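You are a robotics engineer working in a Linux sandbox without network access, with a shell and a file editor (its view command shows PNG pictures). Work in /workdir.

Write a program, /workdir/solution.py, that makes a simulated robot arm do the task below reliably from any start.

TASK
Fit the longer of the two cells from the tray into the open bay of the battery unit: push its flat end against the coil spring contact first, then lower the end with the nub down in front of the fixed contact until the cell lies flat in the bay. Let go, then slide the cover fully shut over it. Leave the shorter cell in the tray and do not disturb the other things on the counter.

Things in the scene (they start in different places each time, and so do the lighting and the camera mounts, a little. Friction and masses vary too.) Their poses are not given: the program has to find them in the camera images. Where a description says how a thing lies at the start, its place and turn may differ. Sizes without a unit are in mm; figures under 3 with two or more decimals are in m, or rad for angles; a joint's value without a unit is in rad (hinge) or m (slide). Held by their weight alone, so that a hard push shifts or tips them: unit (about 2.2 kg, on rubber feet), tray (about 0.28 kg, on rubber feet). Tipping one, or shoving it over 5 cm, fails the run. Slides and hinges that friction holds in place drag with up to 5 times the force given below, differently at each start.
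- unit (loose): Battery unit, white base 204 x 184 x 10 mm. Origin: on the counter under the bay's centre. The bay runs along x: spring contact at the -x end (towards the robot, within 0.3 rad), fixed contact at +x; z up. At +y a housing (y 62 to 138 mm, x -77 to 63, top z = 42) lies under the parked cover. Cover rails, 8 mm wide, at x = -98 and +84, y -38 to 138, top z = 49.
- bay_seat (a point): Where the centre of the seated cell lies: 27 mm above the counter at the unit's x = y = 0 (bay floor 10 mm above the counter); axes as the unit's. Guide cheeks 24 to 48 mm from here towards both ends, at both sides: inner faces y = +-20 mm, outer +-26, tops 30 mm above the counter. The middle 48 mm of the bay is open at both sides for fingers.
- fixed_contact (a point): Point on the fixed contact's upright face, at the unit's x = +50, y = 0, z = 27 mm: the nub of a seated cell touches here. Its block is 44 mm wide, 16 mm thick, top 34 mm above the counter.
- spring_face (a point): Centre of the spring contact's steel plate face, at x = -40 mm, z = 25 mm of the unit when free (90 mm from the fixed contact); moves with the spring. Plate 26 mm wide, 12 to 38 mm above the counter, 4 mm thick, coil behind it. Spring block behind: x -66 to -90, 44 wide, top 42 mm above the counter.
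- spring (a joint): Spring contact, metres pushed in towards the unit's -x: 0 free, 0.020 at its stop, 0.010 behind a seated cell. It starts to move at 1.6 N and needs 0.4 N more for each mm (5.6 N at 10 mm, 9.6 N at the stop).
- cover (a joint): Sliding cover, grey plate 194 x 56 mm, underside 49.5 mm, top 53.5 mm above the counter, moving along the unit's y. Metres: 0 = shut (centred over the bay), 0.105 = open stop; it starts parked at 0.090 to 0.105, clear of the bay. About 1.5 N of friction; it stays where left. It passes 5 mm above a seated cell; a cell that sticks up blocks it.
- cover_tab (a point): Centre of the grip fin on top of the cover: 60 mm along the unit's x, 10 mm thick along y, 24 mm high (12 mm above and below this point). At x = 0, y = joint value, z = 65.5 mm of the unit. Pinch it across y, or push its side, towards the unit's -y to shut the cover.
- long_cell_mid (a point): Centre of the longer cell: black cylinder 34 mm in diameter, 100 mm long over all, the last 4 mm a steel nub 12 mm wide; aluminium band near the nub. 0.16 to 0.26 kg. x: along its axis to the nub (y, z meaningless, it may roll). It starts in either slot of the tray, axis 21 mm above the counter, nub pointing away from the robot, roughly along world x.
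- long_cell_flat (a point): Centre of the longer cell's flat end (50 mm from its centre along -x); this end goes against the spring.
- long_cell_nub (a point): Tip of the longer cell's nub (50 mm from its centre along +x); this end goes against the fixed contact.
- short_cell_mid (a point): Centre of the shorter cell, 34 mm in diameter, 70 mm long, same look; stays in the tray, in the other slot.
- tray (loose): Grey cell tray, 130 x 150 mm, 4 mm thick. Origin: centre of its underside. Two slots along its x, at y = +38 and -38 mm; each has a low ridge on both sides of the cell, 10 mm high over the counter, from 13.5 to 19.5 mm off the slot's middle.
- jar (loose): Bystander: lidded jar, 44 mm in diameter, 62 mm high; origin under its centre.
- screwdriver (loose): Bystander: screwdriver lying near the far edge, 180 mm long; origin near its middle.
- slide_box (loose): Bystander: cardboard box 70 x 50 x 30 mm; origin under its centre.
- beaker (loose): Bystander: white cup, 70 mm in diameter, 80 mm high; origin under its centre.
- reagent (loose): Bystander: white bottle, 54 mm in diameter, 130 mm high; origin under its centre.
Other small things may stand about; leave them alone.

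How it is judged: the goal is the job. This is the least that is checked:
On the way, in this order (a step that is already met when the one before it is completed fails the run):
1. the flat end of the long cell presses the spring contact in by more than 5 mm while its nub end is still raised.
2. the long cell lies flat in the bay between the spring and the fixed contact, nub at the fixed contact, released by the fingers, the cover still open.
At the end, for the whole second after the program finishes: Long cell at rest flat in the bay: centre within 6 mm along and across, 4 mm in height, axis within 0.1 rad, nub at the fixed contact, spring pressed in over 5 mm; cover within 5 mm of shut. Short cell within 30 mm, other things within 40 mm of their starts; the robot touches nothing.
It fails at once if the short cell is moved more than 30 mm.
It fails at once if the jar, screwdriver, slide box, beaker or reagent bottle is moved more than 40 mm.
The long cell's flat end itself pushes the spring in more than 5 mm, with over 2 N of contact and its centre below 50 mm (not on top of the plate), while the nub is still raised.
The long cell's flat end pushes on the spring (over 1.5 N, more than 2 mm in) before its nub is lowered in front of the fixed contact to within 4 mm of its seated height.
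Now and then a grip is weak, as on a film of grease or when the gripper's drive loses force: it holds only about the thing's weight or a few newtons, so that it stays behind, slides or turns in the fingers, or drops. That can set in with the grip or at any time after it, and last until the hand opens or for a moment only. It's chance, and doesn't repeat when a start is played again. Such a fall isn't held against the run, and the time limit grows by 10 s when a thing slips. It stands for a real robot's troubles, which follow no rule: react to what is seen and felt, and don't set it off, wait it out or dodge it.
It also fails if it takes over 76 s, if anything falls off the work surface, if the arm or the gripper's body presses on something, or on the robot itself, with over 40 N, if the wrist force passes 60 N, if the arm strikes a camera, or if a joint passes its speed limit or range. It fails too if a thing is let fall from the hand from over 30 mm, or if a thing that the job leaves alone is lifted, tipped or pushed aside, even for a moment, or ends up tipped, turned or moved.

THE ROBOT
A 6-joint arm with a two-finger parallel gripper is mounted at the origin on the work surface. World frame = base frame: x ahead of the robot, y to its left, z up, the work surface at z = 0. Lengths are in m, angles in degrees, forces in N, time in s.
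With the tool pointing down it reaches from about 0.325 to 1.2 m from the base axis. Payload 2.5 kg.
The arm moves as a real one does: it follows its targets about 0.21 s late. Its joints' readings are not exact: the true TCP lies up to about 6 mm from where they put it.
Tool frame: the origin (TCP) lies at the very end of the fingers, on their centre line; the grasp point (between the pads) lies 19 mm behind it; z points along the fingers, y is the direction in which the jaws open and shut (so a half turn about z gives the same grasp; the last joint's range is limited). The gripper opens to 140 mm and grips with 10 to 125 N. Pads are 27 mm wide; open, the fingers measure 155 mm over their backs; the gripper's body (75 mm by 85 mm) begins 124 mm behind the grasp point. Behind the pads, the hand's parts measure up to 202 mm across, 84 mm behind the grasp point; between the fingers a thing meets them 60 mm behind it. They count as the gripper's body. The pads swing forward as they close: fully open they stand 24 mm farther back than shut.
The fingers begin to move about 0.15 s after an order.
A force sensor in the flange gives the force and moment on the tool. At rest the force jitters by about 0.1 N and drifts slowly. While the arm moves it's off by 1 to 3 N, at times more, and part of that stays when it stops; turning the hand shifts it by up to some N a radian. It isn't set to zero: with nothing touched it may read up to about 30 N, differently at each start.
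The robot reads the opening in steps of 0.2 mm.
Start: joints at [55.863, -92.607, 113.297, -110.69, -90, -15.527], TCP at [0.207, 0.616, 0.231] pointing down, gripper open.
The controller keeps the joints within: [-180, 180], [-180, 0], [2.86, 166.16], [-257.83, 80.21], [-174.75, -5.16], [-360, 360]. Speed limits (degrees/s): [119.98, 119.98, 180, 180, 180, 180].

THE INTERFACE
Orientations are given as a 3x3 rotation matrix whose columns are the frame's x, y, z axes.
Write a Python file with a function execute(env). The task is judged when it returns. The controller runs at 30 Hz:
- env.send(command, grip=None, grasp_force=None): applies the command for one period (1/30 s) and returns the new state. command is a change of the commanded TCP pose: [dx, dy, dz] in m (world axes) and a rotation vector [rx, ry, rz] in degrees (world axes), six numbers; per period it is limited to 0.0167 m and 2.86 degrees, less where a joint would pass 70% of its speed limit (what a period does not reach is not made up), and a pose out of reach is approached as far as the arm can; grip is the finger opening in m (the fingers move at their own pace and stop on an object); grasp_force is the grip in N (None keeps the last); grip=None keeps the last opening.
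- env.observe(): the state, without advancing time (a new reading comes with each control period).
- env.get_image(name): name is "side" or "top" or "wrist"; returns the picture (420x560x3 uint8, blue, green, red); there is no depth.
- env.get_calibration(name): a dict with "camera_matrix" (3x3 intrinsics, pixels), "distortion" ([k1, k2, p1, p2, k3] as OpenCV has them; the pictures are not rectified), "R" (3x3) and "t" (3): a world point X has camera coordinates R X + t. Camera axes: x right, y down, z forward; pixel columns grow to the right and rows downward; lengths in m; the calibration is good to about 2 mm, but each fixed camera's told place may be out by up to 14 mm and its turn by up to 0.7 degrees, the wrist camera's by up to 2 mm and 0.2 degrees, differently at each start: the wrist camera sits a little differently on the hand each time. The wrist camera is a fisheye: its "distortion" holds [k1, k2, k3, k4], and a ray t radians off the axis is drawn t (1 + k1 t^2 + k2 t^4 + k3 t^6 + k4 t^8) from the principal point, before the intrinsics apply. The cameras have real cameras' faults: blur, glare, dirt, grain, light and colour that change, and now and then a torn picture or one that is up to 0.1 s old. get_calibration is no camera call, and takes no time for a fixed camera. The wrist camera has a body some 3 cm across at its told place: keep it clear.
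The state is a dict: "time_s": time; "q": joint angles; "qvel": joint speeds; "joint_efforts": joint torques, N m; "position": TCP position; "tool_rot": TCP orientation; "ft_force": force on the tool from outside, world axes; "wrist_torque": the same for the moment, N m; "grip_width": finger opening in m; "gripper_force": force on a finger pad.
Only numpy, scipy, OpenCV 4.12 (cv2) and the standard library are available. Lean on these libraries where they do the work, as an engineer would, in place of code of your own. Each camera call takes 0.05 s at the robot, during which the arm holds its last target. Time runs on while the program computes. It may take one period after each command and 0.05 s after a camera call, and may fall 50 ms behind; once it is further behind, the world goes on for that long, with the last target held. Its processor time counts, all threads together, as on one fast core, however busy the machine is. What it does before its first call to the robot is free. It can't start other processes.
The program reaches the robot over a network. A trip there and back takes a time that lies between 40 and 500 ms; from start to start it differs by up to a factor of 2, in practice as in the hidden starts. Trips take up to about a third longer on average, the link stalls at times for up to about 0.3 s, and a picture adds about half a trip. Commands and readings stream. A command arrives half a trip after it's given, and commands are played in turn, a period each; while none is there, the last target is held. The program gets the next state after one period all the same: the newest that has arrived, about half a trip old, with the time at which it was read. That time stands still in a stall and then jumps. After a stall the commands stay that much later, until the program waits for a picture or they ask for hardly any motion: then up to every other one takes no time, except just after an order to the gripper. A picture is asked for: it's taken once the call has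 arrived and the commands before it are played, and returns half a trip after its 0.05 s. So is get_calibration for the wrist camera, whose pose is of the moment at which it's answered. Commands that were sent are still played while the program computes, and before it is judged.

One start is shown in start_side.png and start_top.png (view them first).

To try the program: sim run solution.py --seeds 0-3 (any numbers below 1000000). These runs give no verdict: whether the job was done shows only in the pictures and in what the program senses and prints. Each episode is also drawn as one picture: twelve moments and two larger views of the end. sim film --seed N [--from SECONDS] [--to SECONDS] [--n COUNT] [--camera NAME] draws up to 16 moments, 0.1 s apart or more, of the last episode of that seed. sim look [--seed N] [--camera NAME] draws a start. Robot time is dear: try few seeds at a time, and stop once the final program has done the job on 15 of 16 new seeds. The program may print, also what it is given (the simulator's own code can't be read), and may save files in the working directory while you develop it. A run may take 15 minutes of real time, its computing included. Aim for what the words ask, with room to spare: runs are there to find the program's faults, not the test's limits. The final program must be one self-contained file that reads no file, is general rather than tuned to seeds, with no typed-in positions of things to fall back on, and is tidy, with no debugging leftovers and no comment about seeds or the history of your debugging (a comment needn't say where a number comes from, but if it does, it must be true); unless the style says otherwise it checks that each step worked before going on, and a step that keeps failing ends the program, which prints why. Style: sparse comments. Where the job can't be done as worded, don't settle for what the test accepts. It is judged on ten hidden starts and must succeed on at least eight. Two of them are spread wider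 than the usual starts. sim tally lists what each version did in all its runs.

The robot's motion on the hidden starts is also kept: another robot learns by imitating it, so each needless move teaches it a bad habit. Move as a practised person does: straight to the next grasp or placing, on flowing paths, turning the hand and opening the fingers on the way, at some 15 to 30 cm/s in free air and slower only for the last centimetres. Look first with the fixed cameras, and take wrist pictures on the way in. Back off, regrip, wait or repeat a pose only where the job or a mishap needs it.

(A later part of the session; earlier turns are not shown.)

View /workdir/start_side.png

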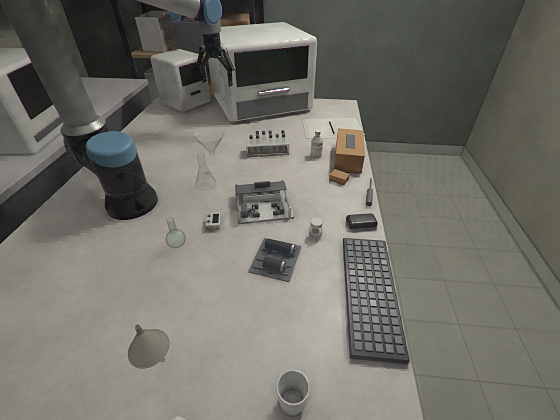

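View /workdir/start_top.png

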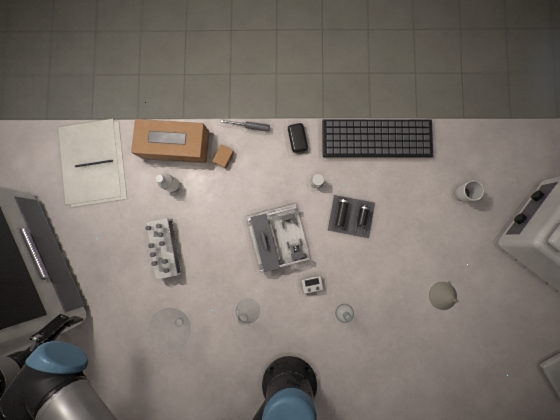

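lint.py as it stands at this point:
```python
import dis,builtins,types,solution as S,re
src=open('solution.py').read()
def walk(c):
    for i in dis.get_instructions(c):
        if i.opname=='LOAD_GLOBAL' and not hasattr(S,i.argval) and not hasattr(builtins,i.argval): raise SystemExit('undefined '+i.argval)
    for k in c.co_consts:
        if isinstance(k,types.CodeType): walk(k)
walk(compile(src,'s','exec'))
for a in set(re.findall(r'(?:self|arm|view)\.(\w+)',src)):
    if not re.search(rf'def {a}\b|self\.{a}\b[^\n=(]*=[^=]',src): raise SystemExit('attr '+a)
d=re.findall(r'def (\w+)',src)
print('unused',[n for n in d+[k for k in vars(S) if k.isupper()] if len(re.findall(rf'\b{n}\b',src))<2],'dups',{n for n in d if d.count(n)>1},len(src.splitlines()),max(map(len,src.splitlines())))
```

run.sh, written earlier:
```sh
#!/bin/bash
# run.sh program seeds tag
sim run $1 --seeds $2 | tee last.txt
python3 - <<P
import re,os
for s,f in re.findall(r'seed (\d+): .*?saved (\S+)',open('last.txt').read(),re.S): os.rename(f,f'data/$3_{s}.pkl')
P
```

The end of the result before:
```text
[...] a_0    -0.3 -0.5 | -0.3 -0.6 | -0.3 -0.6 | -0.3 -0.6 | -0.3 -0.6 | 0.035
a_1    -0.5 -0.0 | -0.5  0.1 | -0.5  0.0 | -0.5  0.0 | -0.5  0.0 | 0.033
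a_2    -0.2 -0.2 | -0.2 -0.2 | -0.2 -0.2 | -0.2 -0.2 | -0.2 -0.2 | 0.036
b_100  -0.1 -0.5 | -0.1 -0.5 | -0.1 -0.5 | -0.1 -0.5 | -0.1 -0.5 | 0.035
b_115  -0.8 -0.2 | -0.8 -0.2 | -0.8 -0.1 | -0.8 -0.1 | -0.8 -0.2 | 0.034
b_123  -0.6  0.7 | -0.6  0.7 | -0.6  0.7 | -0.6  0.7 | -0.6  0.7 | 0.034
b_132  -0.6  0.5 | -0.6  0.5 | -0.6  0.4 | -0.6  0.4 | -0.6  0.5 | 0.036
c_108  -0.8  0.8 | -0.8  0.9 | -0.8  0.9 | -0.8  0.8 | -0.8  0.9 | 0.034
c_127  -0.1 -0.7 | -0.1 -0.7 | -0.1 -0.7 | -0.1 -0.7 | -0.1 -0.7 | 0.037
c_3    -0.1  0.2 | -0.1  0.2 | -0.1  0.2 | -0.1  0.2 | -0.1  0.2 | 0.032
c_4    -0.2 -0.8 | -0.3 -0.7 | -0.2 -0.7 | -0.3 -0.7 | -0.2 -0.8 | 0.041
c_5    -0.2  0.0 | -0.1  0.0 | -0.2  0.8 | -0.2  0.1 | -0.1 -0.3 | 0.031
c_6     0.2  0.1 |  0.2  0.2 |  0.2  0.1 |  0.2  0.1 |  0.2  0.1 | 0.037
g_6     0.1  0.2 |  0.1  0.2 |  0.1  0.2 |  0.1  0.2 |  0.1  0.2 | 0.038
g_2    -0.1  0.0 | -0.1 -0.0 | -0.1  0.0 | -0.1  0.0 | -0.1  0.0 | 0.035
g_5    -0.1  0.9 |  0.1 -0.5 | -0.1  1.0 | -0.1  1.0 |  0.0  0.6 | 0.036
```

```bash
cd /workdir; sed -n '/^class Job/,$p' solution.py
```

```bash
cd /workdir; echo '{"17718":["press_spring",30,3],"32632":["carry_to",42,6],"61325":["lower_nub",12,40],"27527":["carry_to",17,6]}' > modes.json
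python3 lint.py && cat solution.py trace.py inj.py rec.py > fault.py && ./run.sh fault.py 6,115,123,3 h | grep -v "update_unit\|check_seated\|fixed"
```

```text
class Job:
    def __init__(self, env):
        self.env = env
        self.arm = Arm(env)
        self.unit = self.tray = self.slot = self.cell = self.short_cell = None
        self.hold = self.held_width = None
        self.unit_views = []

    def run(self):
        vote = self.survey()
        self.sight_cell(self.fly_in(), vote)
        self.fit_cell()
        self.shut_cover()

    # Finding things

    def survey(self):
        """Place the unit and the tray roughly. Returns the fixed cameras' vote on the long cell's slot."""
        for names in (("top", "side"), ("side", "top")) * 2:
            views = [View(self.env.get_image(name), self.env.get_calibration(name)) for name in names]
            units, unit_score = find_with_fixed_cameras(views, unit_outline, np.linspace(-0.6, 0.6, 17), COVER_PARKED)
            trays, tray_score = find_with_fixed_cameras(views, tray_outline, np.linspace(-1.5, 1.5, 35))
            if unit_score > 0.3 and tray_score > 0.7:
                self.unit, self.tray = np.mean(units, 0), np.mean(trays, 0)
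                return sum(map(left_slot_vote, views, trays))
        raise GiveUp("the fixed cameras do not show the unit and the tray")

    def fly_in(self):
        """Head for the tray, and on the way take a wrist picture that shows both it and the unit."""
        line = self.unit[:2] - self.tray[:2]
        gap = np.linalg.norm(line)
        square = np.arctan2(-line[0], line[1])
        yaw = np.clip(self.tray[3], square - 0.04 / gap, square + 0.04 / gap)
        lookout = on(np.r_[self.unit[:3], yaw], -0.06, -min(0.43 * gap, gap - 0.16), max(0.2, 0.5 * gap))
        self.arm.grip(OPENING)
        self.arm.move(*((reachable(pose), FAST) for pose in np.linspace(self.arm.pose, lookout, 9)[1:]), blend=0.5)
        turns = np.linspace(-0.09, 0.09, 5)
        for _ in range(3):
            view = self.arm.look(calibrate=True)
            unit = search(view, unit_outline, self.unit, 0.04, turns, 2.5 * MM)[0][0]
            tray = search(view, tray_outline, self.tray, 0.04, turns, 2.5 * MM)[0][0]
            unit, _ = fit([view], unit_outline, unit, (5, 5, 3, 30, 8), (8, 4))
            unit, unit_support = fit([view], unit_outline, centre_on_blocks([view], unit), (2, 1, 2, 10, 2), (2,))
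            tray, tray_support = fit([view], tray_outline, tray, (5, 5, 1, 30, 0))
            if unit_support > 0.33 and tray_support > 0.55:
                self.unit, self.tray, self.unit_views = unit, tray, [view]
                return view
        raise GiveUp("the wrist camera does not show the unit and the tray")

    def sight_cell(self, overview, vote):
        """Hover over the long cell; this picture and the overview together give the counter's height."""
        self.slot = np.copysign(SLOT_Y, float(vote + left_slot_vote(overview, self.tray)))
        cell, _ = slide_cell(overview, on(self.tray, y=self.slot, z=SLOT_Z), 20 * MM)
        self.arm.move((on(cell, z=0.06), FAST))
        for _ in range(3):
            view = self.arm.look()
            tray, tray_support = fit([overview, view], tray_outline, self.tray, (5, 5, 5, 30, 0), (8, 4, 2.5))
            # The tray's parallax, the unit's size and the joints' own reading are about equally good.
            level = np.mean([tray[2], self.unit[2], 0.0])
            tray, _ = fit([view], tray_outline, at_height(tray, level), (1, 1, 0, 2, 0), (3,))
            guesses = [slide_cell(v, on(tray, y=self.slot, z=SLOT_Z), 20 * MM)[0] for v in (overview, view)]
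            cell, support = best(fit([view], cell_outline, guess, (3, 0.1, 0, 1, 0), (3,)) for guess in guesses)
            if tray_support > 0.6 and support > 0.35:
                self.tray, self.cell = tray, cell
                self.short_cell, _ = slide_cell(overview, on(tray, y=-self.slot, z=SLOT_Z), 20 * MM, SHORT)
                return
        raise GiveUp("the long cell cannot be made out in the tray")

    def update_unit(self, view):
        unit, _ = fit([*self.unit_views, view], unit_outline, self.unit, (3, 3, 2 * len(self.unit_views), 5, 3))
        unit = centre_on_blocks([*self.unit_views, view], unit)
        # Giving the unit the tray's height makes that height's error cancel between grasping and seating.
        unit, support = fit([view], unit_outline, at_height(unit, self.tray[2]), (1, 0.3, 0, 1, 2), (2,))
        if support > 0.25:
            self.unit, self.unit_views = unit, []
        return support > 0.25

    def spot_cell(self, view, reach):
        """The long cell, lying any way within `reach` of where it was last known, or None."""
        guess = np.r_[self.cell[:2], self.tray[2] + SEAT_Z, 0, 0]
        turns = np.linspace(-np.pi, np.pi, 56, endpoint=False)
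        found = search(view, cell_outline, guess, reach, turns, 2.5 * MM, count=8, faint=0.05)
        guesses = [pose + [0, 0, 0, flip, pitch] for (pose, _), flip, pitch in product(found, (0, np.pi), (0, -0.3, 0.3))]
        guesses += [self.cell, on(self.tray, y=self.slot, z=SLOT_Z), *bay_rests(self.unit)]
        results = [(None, 1.3)]
        for guess in guesses:
            cell, contrast = slide_cell(view, guess, 25 * MM)
            is_short_cell = (np.abs(within(self.short_cell, cell[:3])[:2]) < (50 * MM, 20 * MM)).all()
            if contrast > 0.25 and not is_short_cell:
                cell, support = fit([view], cell_outline, cell, (4, 4, 2, 60, 20), (7, 2.5))
                cell[3] = wrap(cell[3])
                same_heading = np.cos(cell[3] - self.cell[3])
                results.append((cell, cell_likeness(view, cell) + 0.7 * support + 0.2 * contrast + 0.05 * same_heading))
        return best(results)[0]

    def find_cell(self):
        """Look for the cell from where the hand is, then from higher up."""
        here = on(at_height(self.arm.pose, max(self.arm.pose[2], 0.085)))
        above = np.r_[self.cell[:2], 0.24, 0, 0]
        lookouts = [(here, 0.16)] + [(reachable(on(above, x)), 0.36) for x in (-0.07, -0.22, 0.08)]
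        self.arm.grip(OPENING)
        for lookout, reach in lookouts:
            self.arm.move((at_height(self.arm.pose, (self.arm.pose[2] + lookout[2]) / 2), 0.2), (lookout, FAST))
            view = self.arm.look()
            cell = self.spot_cell(view, reach)
            if cell is not None:
                return view, cell
        raise GiveUp("the long cell is nowhere to be seen")

    def known_rest(self, view, cell):
        """The cell's pose if it lies where its height is known (bay, slot, open counter), else None."""
        leaning, support = fit([view], cell_outline, bay_rests(self.unit)[-1], (5, 1, 0, 30, 0), (8, 4, 2.5))
        if support > 0.65 and (np.abs(hold_of(leaning, cell)[:4]) < (6 * MM, 6 * MM, 0.02, 0.1)).all():
            return leaning
        slotted, loose = (np.r_[view.cast(cell[:3], self.tray[2] + z), cell[3], 0] for z in (SLOT_Z, RADIUS))
        x, y, _ = within(self.tray, cell_axis(slotted)).T
        if np.abs(y - self.slot).max() < 5 * MM and abs(x[2]) < 40 * MM:
            return fit([view], cell_outline, slotted, (3, 1, 0, 10, 0))[0]
        underside = cell_axis(loose) - (RADIUS - 2 * MM) * Z
        if min(clearance(underside, self.tray, TRAY_BOXES), clearance(underside, self.unit, UNIT_BOXES)) > 0:
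            return fit([view], cell_outline, loose, (3, 3, 0, 30, 0))[0]
        return None

    def relocate(self):
        view, cell = self.find_cell()
        for _ in range(5):
            rest = self.known_rest(view, cell)
            self.cell = cell if rest is None else rest
            along, aside, _ = within(self.cell, self.arm.pose[:3])
            may_roll = self.cell[2] < self.tray[2] + RADIUS + MM
            if rest is not None and np.hypot(along, aside) < (0.012 if may_roll else 0.06):
                return
            # A cell at an unknown height has to be seen from two sides.
            sidestep = aside - np.copysign(0.07, aside) if rest is None and abs(aside) < 0.07 else 0.0
            self.arm.move((on(self.cell, -0.4 * abs(sidestep), sidestep, 0.08), FAST))
            earlier, view = view, self.arm.look()
            cell = self.spot_cell(view, 0.1)
            if cell is None:
                view, cell = self.find_cell()
            elif rest is None and abs(wrap(cell[3] - self.cell[3])) < 0.4:
                centre = triangulate([earlier, view], [self.cell[:3], cell[:3]])
                stereo, support = best(fit([earlier, view], cell_outline, np.r_[centre, cell[3], pitch],
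                                           (5, 5, 8, 60, 150), (8, 4, 2.5)) for pitch in np.linspace(-0.5, 0.5, 5))
                if support > 0.5 and stereo[2] > self.tray[2] + RADIUS - 4 * MM:
                    self.cell = stereo
                    return
        raise Mishap("the long cell's place is unclear")

    def hold_is_kept(self, view):
        """Measure how the cell sits in the fingers. Returns False if it has slid or turned in them."""
        hand = self.arm.measured()
        expected = cell_in(hand, self.hold)
        guesses = expected, slide_cell(view, expected, 30 * MM)[0]
        cell, support = best(fit([view], cell_outline, guess, (4, 2, 6, 3, 0), (9, 4, 2.5)) for guess in guesses)
        if support < 0.65 or not -13 * MM < hold_of(cell, expected)[2] < 4 * MM:
            guesses = (slide_cell(view, expected + [0, 0, 0, 0, pitch], 30 * MM)[0] for pitch in np.linspace(-1, 1, 13))
            turned = best(fit([view], cell_outline, guess, (4, 1, 0, 3, 60), (8, 3)) for guess in guesses)
            if turned[1] > support - 0.1:
                cell, support = turned
        if support < 0.4:
            return False
        change = (hold_of(cell, hand) - self.hold) * [1, 1, 1, 0, 1]
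        kept = abs(change[0]) < 3 * MM and abs(change[2]) < 4.5 * MM and abs(change[4]) < 0.09
        # Depth and pitch are seen less well than the grasp gave them.
        self.hold = self.hold + change * ([1, 1, 0.3, 0, 0] if kept else 1)
        return kept

    # Handling the cell

    def lean(self):
        """Outward lean of the hand at the grasp that keeps the wrist off the robot's base when the cell is tilted."""
        allowed_tilt = (np.hypot(*self.unit[:2]) - MIN_WRIST_RADIUS) / HAND_LENGTH
        return np.clip(TILT - allowed_tilt, 0, 0.2)

    def finger_room(self, hold, width, opening):
        hand = hand_for(self.cell, hold)
        reach = np.linspace(width / 2 + MM, opening / 2 + 8 * MM, 5)
        heights = np.linspace(0, 40 * MM, 9) + pad_setback(width)
        fingers = np.array(list(product(np.linspace(-PAD_HALF, PAD_HALF, 6), np.r_[reach, -reach], heights)))
        fingers = fingers @ turn(*hand[3:]).T + hand[:3]
        things = (self.unit, unit_boxes(self.unit)), (self.tray, TRAY_BOXES), (self.short_cell, SHORT_CELL_BOXES)
        return min(clearance(fingers, frame, boxes) for frame, boxes in things)

    def plan_grasp(self):
        """The most central (hold, width, opening) with room for the fingers; end to end as a last resort."""
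        lean = self.lean()
        depths = GRIP_DEPTH - 0.7 * PAD_HALF * lean, 3 * MM
        options = [(np.array([shift * MM, 0, depth, 0, lean]), 2 * RADIUS, opening) for shift, depth, opening
                   in product((0, -4, 4, -12, 12, -24, 24), depths, (OPENING, 42 * MM))]
        if abs(self.cell[4]) < 0.2:
            endwise = np.r_[0, 0, 5 * MM + pad_setback(LONG), np.copysign(np.pi / 2, self.cell[3]), self.cell[4]]
            options.append((endwise, LONG, LONG + 12 * MM))
        for margin, option in product((1.5 * MM, 0), options):
            if self.finger_room(*option) > margin:
                return option
        raise Mishap("there is no room for the fingers where the long cell lies")

    def grasp(self):
        arm = self.arm
        hold, width, opening = self.plan_grasp()
        hand = hand_for(self.cell, hold)
        above, near = (hand + np.r_[turn(*hand[3:]) @ Z * height, 0, 0] for height in (0.06, 0.015))
        legs = [(near, 0.15), (hand, 0.05)]
        arm.grip(opening)
        if abs(hand[3] - arm.pose[3]) > 0.5:
            arm.move((above, FAST))  # a long turn shifts the force reading, so tare after it
        elif np.linalg.norm((above - arm.pose) * [1, 1, 0, 0.1, 0.1]) > 12 * MM:
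            legs.insert(0, (above, 0.2))
        arm.tare()
        if not arm.move(*legs, stop=arm.knocked, blend=0.25):
            arm.recoil()
            raise Mishap("the fingers met something on the way to the cell")
        for _ in range(3):
            arm.settle()
            arm.grip(width - SQUEEZE)
            firm = arm.wait(self.firm, 1.2)
            closed = arm.wait(lambda: arm.width < width + MM, 0.3)
            self.hold, self.held_width = hold, width
            self.check_held()
            if closed and self.gripped_well():
                return
            too_high = self.sagged()
            self.let_go()
            if too_high:
                break
            if firm and abs(self.cell[2] - self.tray[2] - SLOT_Z) < 2 * MM:
                print("The fingers caught the tray's ridges.")
                self.tray[2] += 3 * MM
                arm.move((arm.pose + np.r_[3 * MM * Z, 0, 0], 0.03), blend=0.1)
            else:
                print("The fingers did not close firmly on the cell.")
        raise Mishap("the cell cannot be gripped here")

    def dropped(self):
        return self.arm.width < self.held_width - SQUEEZE + MM

    def firm(self):
        return self.arm.state["gripper_force"] > 0.6 * GRIP_FORCE

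    def sagged(self):
        """The fingers close further once the cell's axis has slid past their ends."""
        return self.arm.width < 2 * (RADIUS - PAD_GIVE) - 0.3 * MM

    def gripped_well(self):
        return self.firm() and not self.sagged()

    def check_held(self):
        if self.dropped():
            if self.arm.pose[2] < self.arm.state["position"][2] - 2 * MM:
                self.arm.grip(self.held_width + OPENING - 2 * RADIUS)
                self.arm.recoil()
            self.let_go()
            raise Mishap("the cell slipped out of the fingers")
        if self.sagged():
            self.hold[2] = -np.sqrt(RADIUS ** 2 - (self.arm.width / 2 + PAD_GIVE) ** 2)

    def haul(self, *legs, stop=lambda: False, blend=0.25):
        """Move the held cell through (pose, speed) legs."""
        finished = self.arm.move(*((hand_for(cell, self.hold), speed) for cell, speed in legs),
                                 stop=lambda: self.dropped() or stop(), blend=blend)
        self.check_held()
        return finished

    def let_go(self):
        self.cell, self.hold = cell_in(self.arm.measured(), self.hold), None
        self.arm.grip(self.held_width + OPENING - 2 * RADIUS)
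        if not self.arm.wait(lambda: self.arm.width > self.held_width + 2 * MM, 2.0):
            raise GiveUp("the fingers do not open")

    def carry_to(self, goal):
        """Lift the cell clear of what is round it and take it across."""
        start = cell_in(self.arm.pose, self.hold)
        lifted = at_height(start, max(start[2], min(start[2] + 0.05, goal[2])))
        self.haul((lifted, 0.17), (at_height(lifted + 0.15 * (goal - lifted), goal[2]), FAST), (goal, FAST), blend=0.35)

    def set_down(self):
        """Lay a badly held cell down for a fresh grip: leaning in the bay, or else back in its slot."""
        if abs(self.hold[0]) < 20 * MM and np.abs(self.hold[3:] - [0, self.lean()]).max() < 0.3:
            rest = in_bay(self.unit, -2 * MM, 0.3, SEAT_Z + 1.5 * MM)
        else:
            pitch = self.hold[4] - np.clip(self.hold[4], -0.4, 0.6)
            slant = LONG / 2 * abs(np.sin(pitch)) + RADIUS * (np.cos(pitch) - 1)
            rest = on(self.tray, y=self.slot, z=SLOT_Z + slant + (2 + 6 * abs(self.hold[4] - pitch)) * MM, pitch=pitch)
        away = np.linalg.norm(cell_in(self.arm.pose, self.hold)[:3] - rest[:3])
        if away > 0.03:
            self.carry_to(at_height(rest, rest[2] + (0.08 if away > 0.1 else 0.04)))
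        self.arm.tare()
        if not self.haul((at_height(rest, rest[2] + 4 * MM), 0.1), (rest, 0.012), stop=self.arm.knocked):
            self.arm.recoil()
        self.arm.settle()
        self.let_go()

    def bring_to_bay(self):
        """Carry the cell up to the bay, tilting it on the way, and see it and the bay in one picture."""
        if self.held_width < LONG and abs(self.hold[0]) < 6 * MM:
            self.carry_to(on(self.unit, 0.012, -0.055, 0.105, TILT))
            view = self.arm.look()
            self.check_held()
            kept = self.hold_is_kept(view)
            view.mask_cell(cell_in(self.arm.measured(), self.hold))
            if not self.update_unit(view):
                raise Mishap("the bay cannot be made out")
            if kept and self.gripped_well():
                return
        self.set_down()
        raise Mishap("the cell needs a fresh grip")

    def press_spring(self):
        """Bring the flat end down in front of the spring and push it in. Returns whether that worked."""
        arm, bay = self.arm, partial(in_bay, self.unit)
        arm.tare()
        if not self.haul((bay(-12 * MM, TILT, 0.058), 0.18), (bay(-6 * MM, TILT, PRESS_Z), 0.07),
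                         (bay(PRESS, TILT, PRESS_Z), 0.04), stop=lambda: arm.knocked() or self.sagged(), blend=0.2):
            return False
        return arm.wait(lambda: arm.felt()[0] > 4.0, 0.7) or self.hold_is_kept(arm.look())

    def lower_nub(self):
        """Swing the nub end down until the cell meets the floor. Returns whether that worked."""
        arm, bay = self.arm, partial(in_bay, self.unit)
        spring = []

        def troubled():
            spring.append(arm.felt()[0])
            nub_up = arm.measured()[4] + self.hold[4] > 0.1
            spring_lost = len(spring) > 4 and max(spring[-2:]) < np.median(spring[-12:-2]) - 2.5
            return arm.knocked() or nub_up and (spring_lost or not self.gripped_well())

        if not self.haul((bay(PRESS, TILT / 2, PRESS_Z), 0.03), (bay(PRESS, 0.02, PRESS_Z), 0.02),
                         (bay(12 * MM, 0, SEAT_Z + 1.5 * MM), 0.015), stop=troubled, blend=0.2):
            return False
        arm.tare()
        if not self.haul((bay(12 * MM, 0, SEAT_Z - 0.5 * MM), 3.5 * MM), stop=lambda: arm.felt()[2] > 4.0, blend=0):
            arm.recoil()
        return True

    def insert(self):
        if self.press_spring() and self.lower_nub():
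            self.let_go()
            return
        self.arm.recoil()
        stuck = cell_in(self.arm.pose, self.hold)
        self.haul((on(stuck, 3 * MM, 0, 5 * MM + LONG / 2 * (TILT - stuck[4]), TILT), 0.05))
        view = self.arm.look()
        self.check_held()
        self.hold_is_kept(view)
        self.set_down()
        raise Mishap("the cell slid or caught on its way into the bay")

    def is_seated(self):
        x, y, z, yaw, pitch = np.abs(hold_of(self.cell, on(self.unit, z=SEAT_Z)))
        return x < 3 * MM and y < 4.5 * MM and z < 3.5 * MM and yaw < 0.08 and pitch < 0.07

    def over_fin(self):
        goal = on(self.unit, y=self.unit[4] - 8 * MM, z=0.092)
        if np.linalg.norm(goal[:3] - self.arm.pose[:3]) > 8 * MM:
            clear = at_height(self.arm.pose, max(self.arm.pose[2], goal[2] - 0.025))
            self.arm.move((clear, 0.18), (at_height(clear + 0.25 * (goal - clear), goal[2]), 0.22), (goal, 0.22), blend=0.3)

    def check_seated(self):
        """From above the cover's fin, compare a seated cell with one whose nub end is still up."""
        self.over_fin()
        view = self.arm.look()
        self.cell, support = best(fit([view], cell_outline, rest, (3, 0.1, 0, 1, 0)) for rest in bay_rests(self.unit))
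        if support < 0.55 or not self.is_seated():
            raise Mishap("the cell does not look seated")

    def fit_cell(self):
        for attempt in range(6):
            try:
                if self.hold is None:
                    if attempt:
                        self.relocate()
                    if self.is_seated():
                        return
                    self.grasp()
                self.bring_to_bay()
                self.insert()
                self.check_seated()
                return
            except Mishap as mishap:
                print(f"At {self.arm.state['time_s']:.1f} s: {mishap}.")
        raise GiveUp("fitting the cell keeps failing")

    # The cover

    def measure_cover(self):
        for _ in range(3):
            view = self.arm.look()
            guesses = (np.r_[self.unit[:4], travel] for travel in np.arange(0, 0.11, 7 * MM))
            unit, support = best(fit([view], unit_outline, guess, (3, 3, 0, 10, 5), (6, 2.5)) for guess in guesses)
            if support > 0.3:
                self.unit = unit
                return
        raise GiveUp("the cover cannot be made out")

    def shut_cover(self):
        """Straddle the fin and push it with the inside of one finger."""
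        arm = self.arm

        def pushing(travel, z=0.062):
            return on(self.unit, y=travel + FIN_HALF - OPENING / 2 - PAD_GIVE, z=z)

        def blocked():
            drag.append(np.abs(arm.felt()).max())
            return min(drag) > KNOCK

        for _ in range(3):
            self.over_fin()
            arm.tare()
            drag = deque([0.0], maxlen=2)
            travel = max(self.unit[4], 7 * MM)
            if not arm.move((pushing(travel + 15 * MM), 0.15), (pushing(travel), 0.08), (pushing(7 * MM), 0.13),
                            (pushing(0), 0.025), stop=blocked, blend=0.2):
                arm.recoil()
            arm.settle()
            arm.move((on(arm.pose, y=6 * MM, z=3 * MM), 0.08), (on(arm.pose, y=12 * MM, z=0.035), 0.18), blend=0.25)
            self.measure_cover()
            if self.unit[4] < 2.5 * MM:
                return
            print(f"The cover is still {self.unit[4] / MM:.0f} mm open.")
        raise GiveUp("the cover does not shut")


def execute(env):
    try:
        Job(env).run()
        print("Done: the long cell is seated and the cover is shut.")
    except GiveUp as reason:
        print(f"Stopped: {reason}.")
```

```text
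unused ['execute'] dups {'__init__'} 946 124
seed 6: ran (33.14 s, 1.05 s of it while the program computed)
  peaks (forces smoothed over 0.04 s; joint_speed as a share of its limit): {'wrist_N': 52.56, 'joint_speed': 0.43}
  printed:
      MODE ['press_spring', 30, 3]
      > plan_grasp 7.2 [ 0.   0.   6.5  0.   0.  34.  54. ] 
      > hold_is_kept 11.2 True [ 0.1 -0.1  6.4  0.   0. ]
      > press_spring 12.9 True 
      > lower_nub 14.0 False 
      > hold_is_kept 15.7 True [1.2 1.  5.2 0.  0. ]
      > set_down 17.0 None 
    At 17.0 s: the cell slid or caught on its way into the bay.
      > spot_cell 18.8 [625.   64.5  34.6 -80.5 272. ] 
      relocated [626.2  64.2  38.9 -66.9 280. ] in unit [ 12.9  -1.   40.8   7.7 280. ] in tray [  88.5  159.5   40.8 -446.2  280. ]
      > plan_grasp 18.8 [ 0.   0.   6.5  0.   0.  34.  54. ] 
      > hold_is_kept 22.8 True [-0.3 -0.1  5.9  0.   0. ]
      > press_spring 24.4 True 
      > lower_nub 26.1 True 
      measure_cover unit [613.4  66.   -1.9 -73.2   0.1] d [ 0.1  0.2 -0.   1.   0.1] 0.69
    Done: the long cell is seated and the cover is shut.
    saved data/r_17718.pkl
seed 115: ran (34.65 s, 2.42 s of it while the program computed)
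  peaks (forces smoothed over 0.04 s; joint_speed as a share of its limit): {'wrist_N': 29.14, 'joint_speed': 0.32}
  printed:
      MODE ['carry_to', 42, 6]
      > plan_grasp 7.7 [ 0.   0.   6.5  0.   0.  34.  54. ] 
    At 11.6 s: the cell slipped out of the fingers.
      > spot_cell 12.9 None 
      > spot_cell 15.2 [586.1  65.5  18.7 142.7   8. ] 
      > spot_cell 18.1 [584.3  65.3   9.8 142.6 -11.8] 
      relocated [585.   65.4  12.8 142.5   0. ] in unit [-66.3 -62.   19.8 -50.1   0. ] in tray [ 12.1 430.2  17.  257.8  -0. ]
      > plan_grasp 18.1 [ 0.   0.   6.5  0.   0.  34.  54. ] 
      > hold_is_kept 22.0 True [-1.4  0.7  6.5  0.   0. ]
      > press_spring 23.6 True 
      > lower_nub 25.3 True 
      measure_cover unit [637.2 134.6  -4.2 199.6   4.7] d [-0.8 -4.4 -0.  -3.7  4.7] 0.61
    The cover is still 5 mm open.
      measure_cover unit [637.5 134.4  -4.2 200.7   1. ] d [ 0.3 -0.2 -0.   1.2  1. ] 0.63
    Done: the long cell is seated and the cover is shut.
    saved data/r_32632.pkl
seed 123: stopped at 14.79 s: the force at the wrist passed 60 N (14.79 s, 0.52 s of it while the program computed)
  peaks (forces smoothed over 0.04 s; joint_speed as a share of its limit): {'wrist_N': 60.28, 'joint_speed': 0.33}
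  printed:
      MODE ['lower_nub', 12, 40]
      > plan_grasp 6.9 [ 0.   0.   6.5  0.   0.  34.  54. ] 
      > hold_is_kept 10.7 True [-0.1 -0.2  6.6  0.   0. ]
      > press_spring 12.2 True 
      > lower_nub 12.9 False 
      > hold_is_kept 14.2 False [   0.8   -1.7    6.5    0.  -198.2]
    saved data/r_61325.pkl
seed 3: ran (40.65 s, 3.17 s of it while the program computed)
  peaks (forces smoothed over 0.04 s; joint_speed as a share of its limit): {'wrist_N': 31.56, 'joint_speed': 0.39}
  printed:
      MODE ['carry_to', 17, 6]
      > plan_grasp 6.7 [ 0.   0.   6.5  0.   0.  34.  54. ] 
    At 9.7 s: the cell slipped out of the fingers.
      > spot_cell 10.9 None 
      > spot_cell 13.0 [ 569.  -234.2   28.4  -79.4  282.4] 
      > spot_cell 15.5 [ 566.7 -237.7   20.9  -31.9   21.6] 
      relocated [ 566.7 -237.1   15.   -19.2   43.5] in unit [ -26.7 -251.3   17.4  -70.1   43.5] in tray [  3.2 -22.3  16.8  57.8  43.5]
      > plan_grasp 15.5 [ 0.  0.  3.  0.  0. 34. 54.] 
    At 16.9 s: the fingers met something on the way to the cell.
      > spot_cell 18.1 [ 563.  -243.3   18.5 -100.5 -300.1] 
      > spot_cell 19.8 [ 566.1 -240.1   20.5  -74.8  -19.8] 
      relocated [ 567.1 -243.1   27.9  -94.1   42.2] in unit [ -26.5 -257.3   30.3 -145.    42.2] in tray [  4.1 -28.2  29.6 -17.1  42.2]
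      > plan_grasp 19.8 [ 0.   0.   6.5  0.   0.  34.  54. ] 
      > hold_is_kept 24.0 False [ 0.1 -0.1  0.1  0.  -0. ]
      > set_down 26.0 None 
    At 26.0 s: the cell needs a fresh grip.
      > spot_cell 27.4 [588.4  15.9  29.5  54.  236.9] 
      relocated [591.5  16.1  39.1  57.2 280. ] in unit [ 11.6   0.5  40.8   5.3 280. ] in tray [  8.5 232.1  40.8 134.2 280. ]
      > plan_grasp 27.4 [ 0.   0.   6.5  0.   0.  34.  54. ] 
      > hold_is_kept 31.0 True [-0.4 -0.1  5.7  0.   0. ]
      > press_spring 32.5 True 
      > lower_nub 34.2 True 
      measure_cover unit [580.   14.2  -1.8  49.4   0.5] d [ 0.1 -0.1 -0.  -2.3  0.5] 0.69
    Done: the long cell is seated and the cover is shut.
    saved data/r_27527.pkl
seed 3 drawn, picture: /workdir/pics/film_32_3.png
seed 6 drawn, picture: /workdir/pics/film_32_6.png
seed 115 drawn, picture: /workdir/pics/film_32_115.png
seed 123 drawn, picture: /workdir/pics/film_32_123.png
4 run
```

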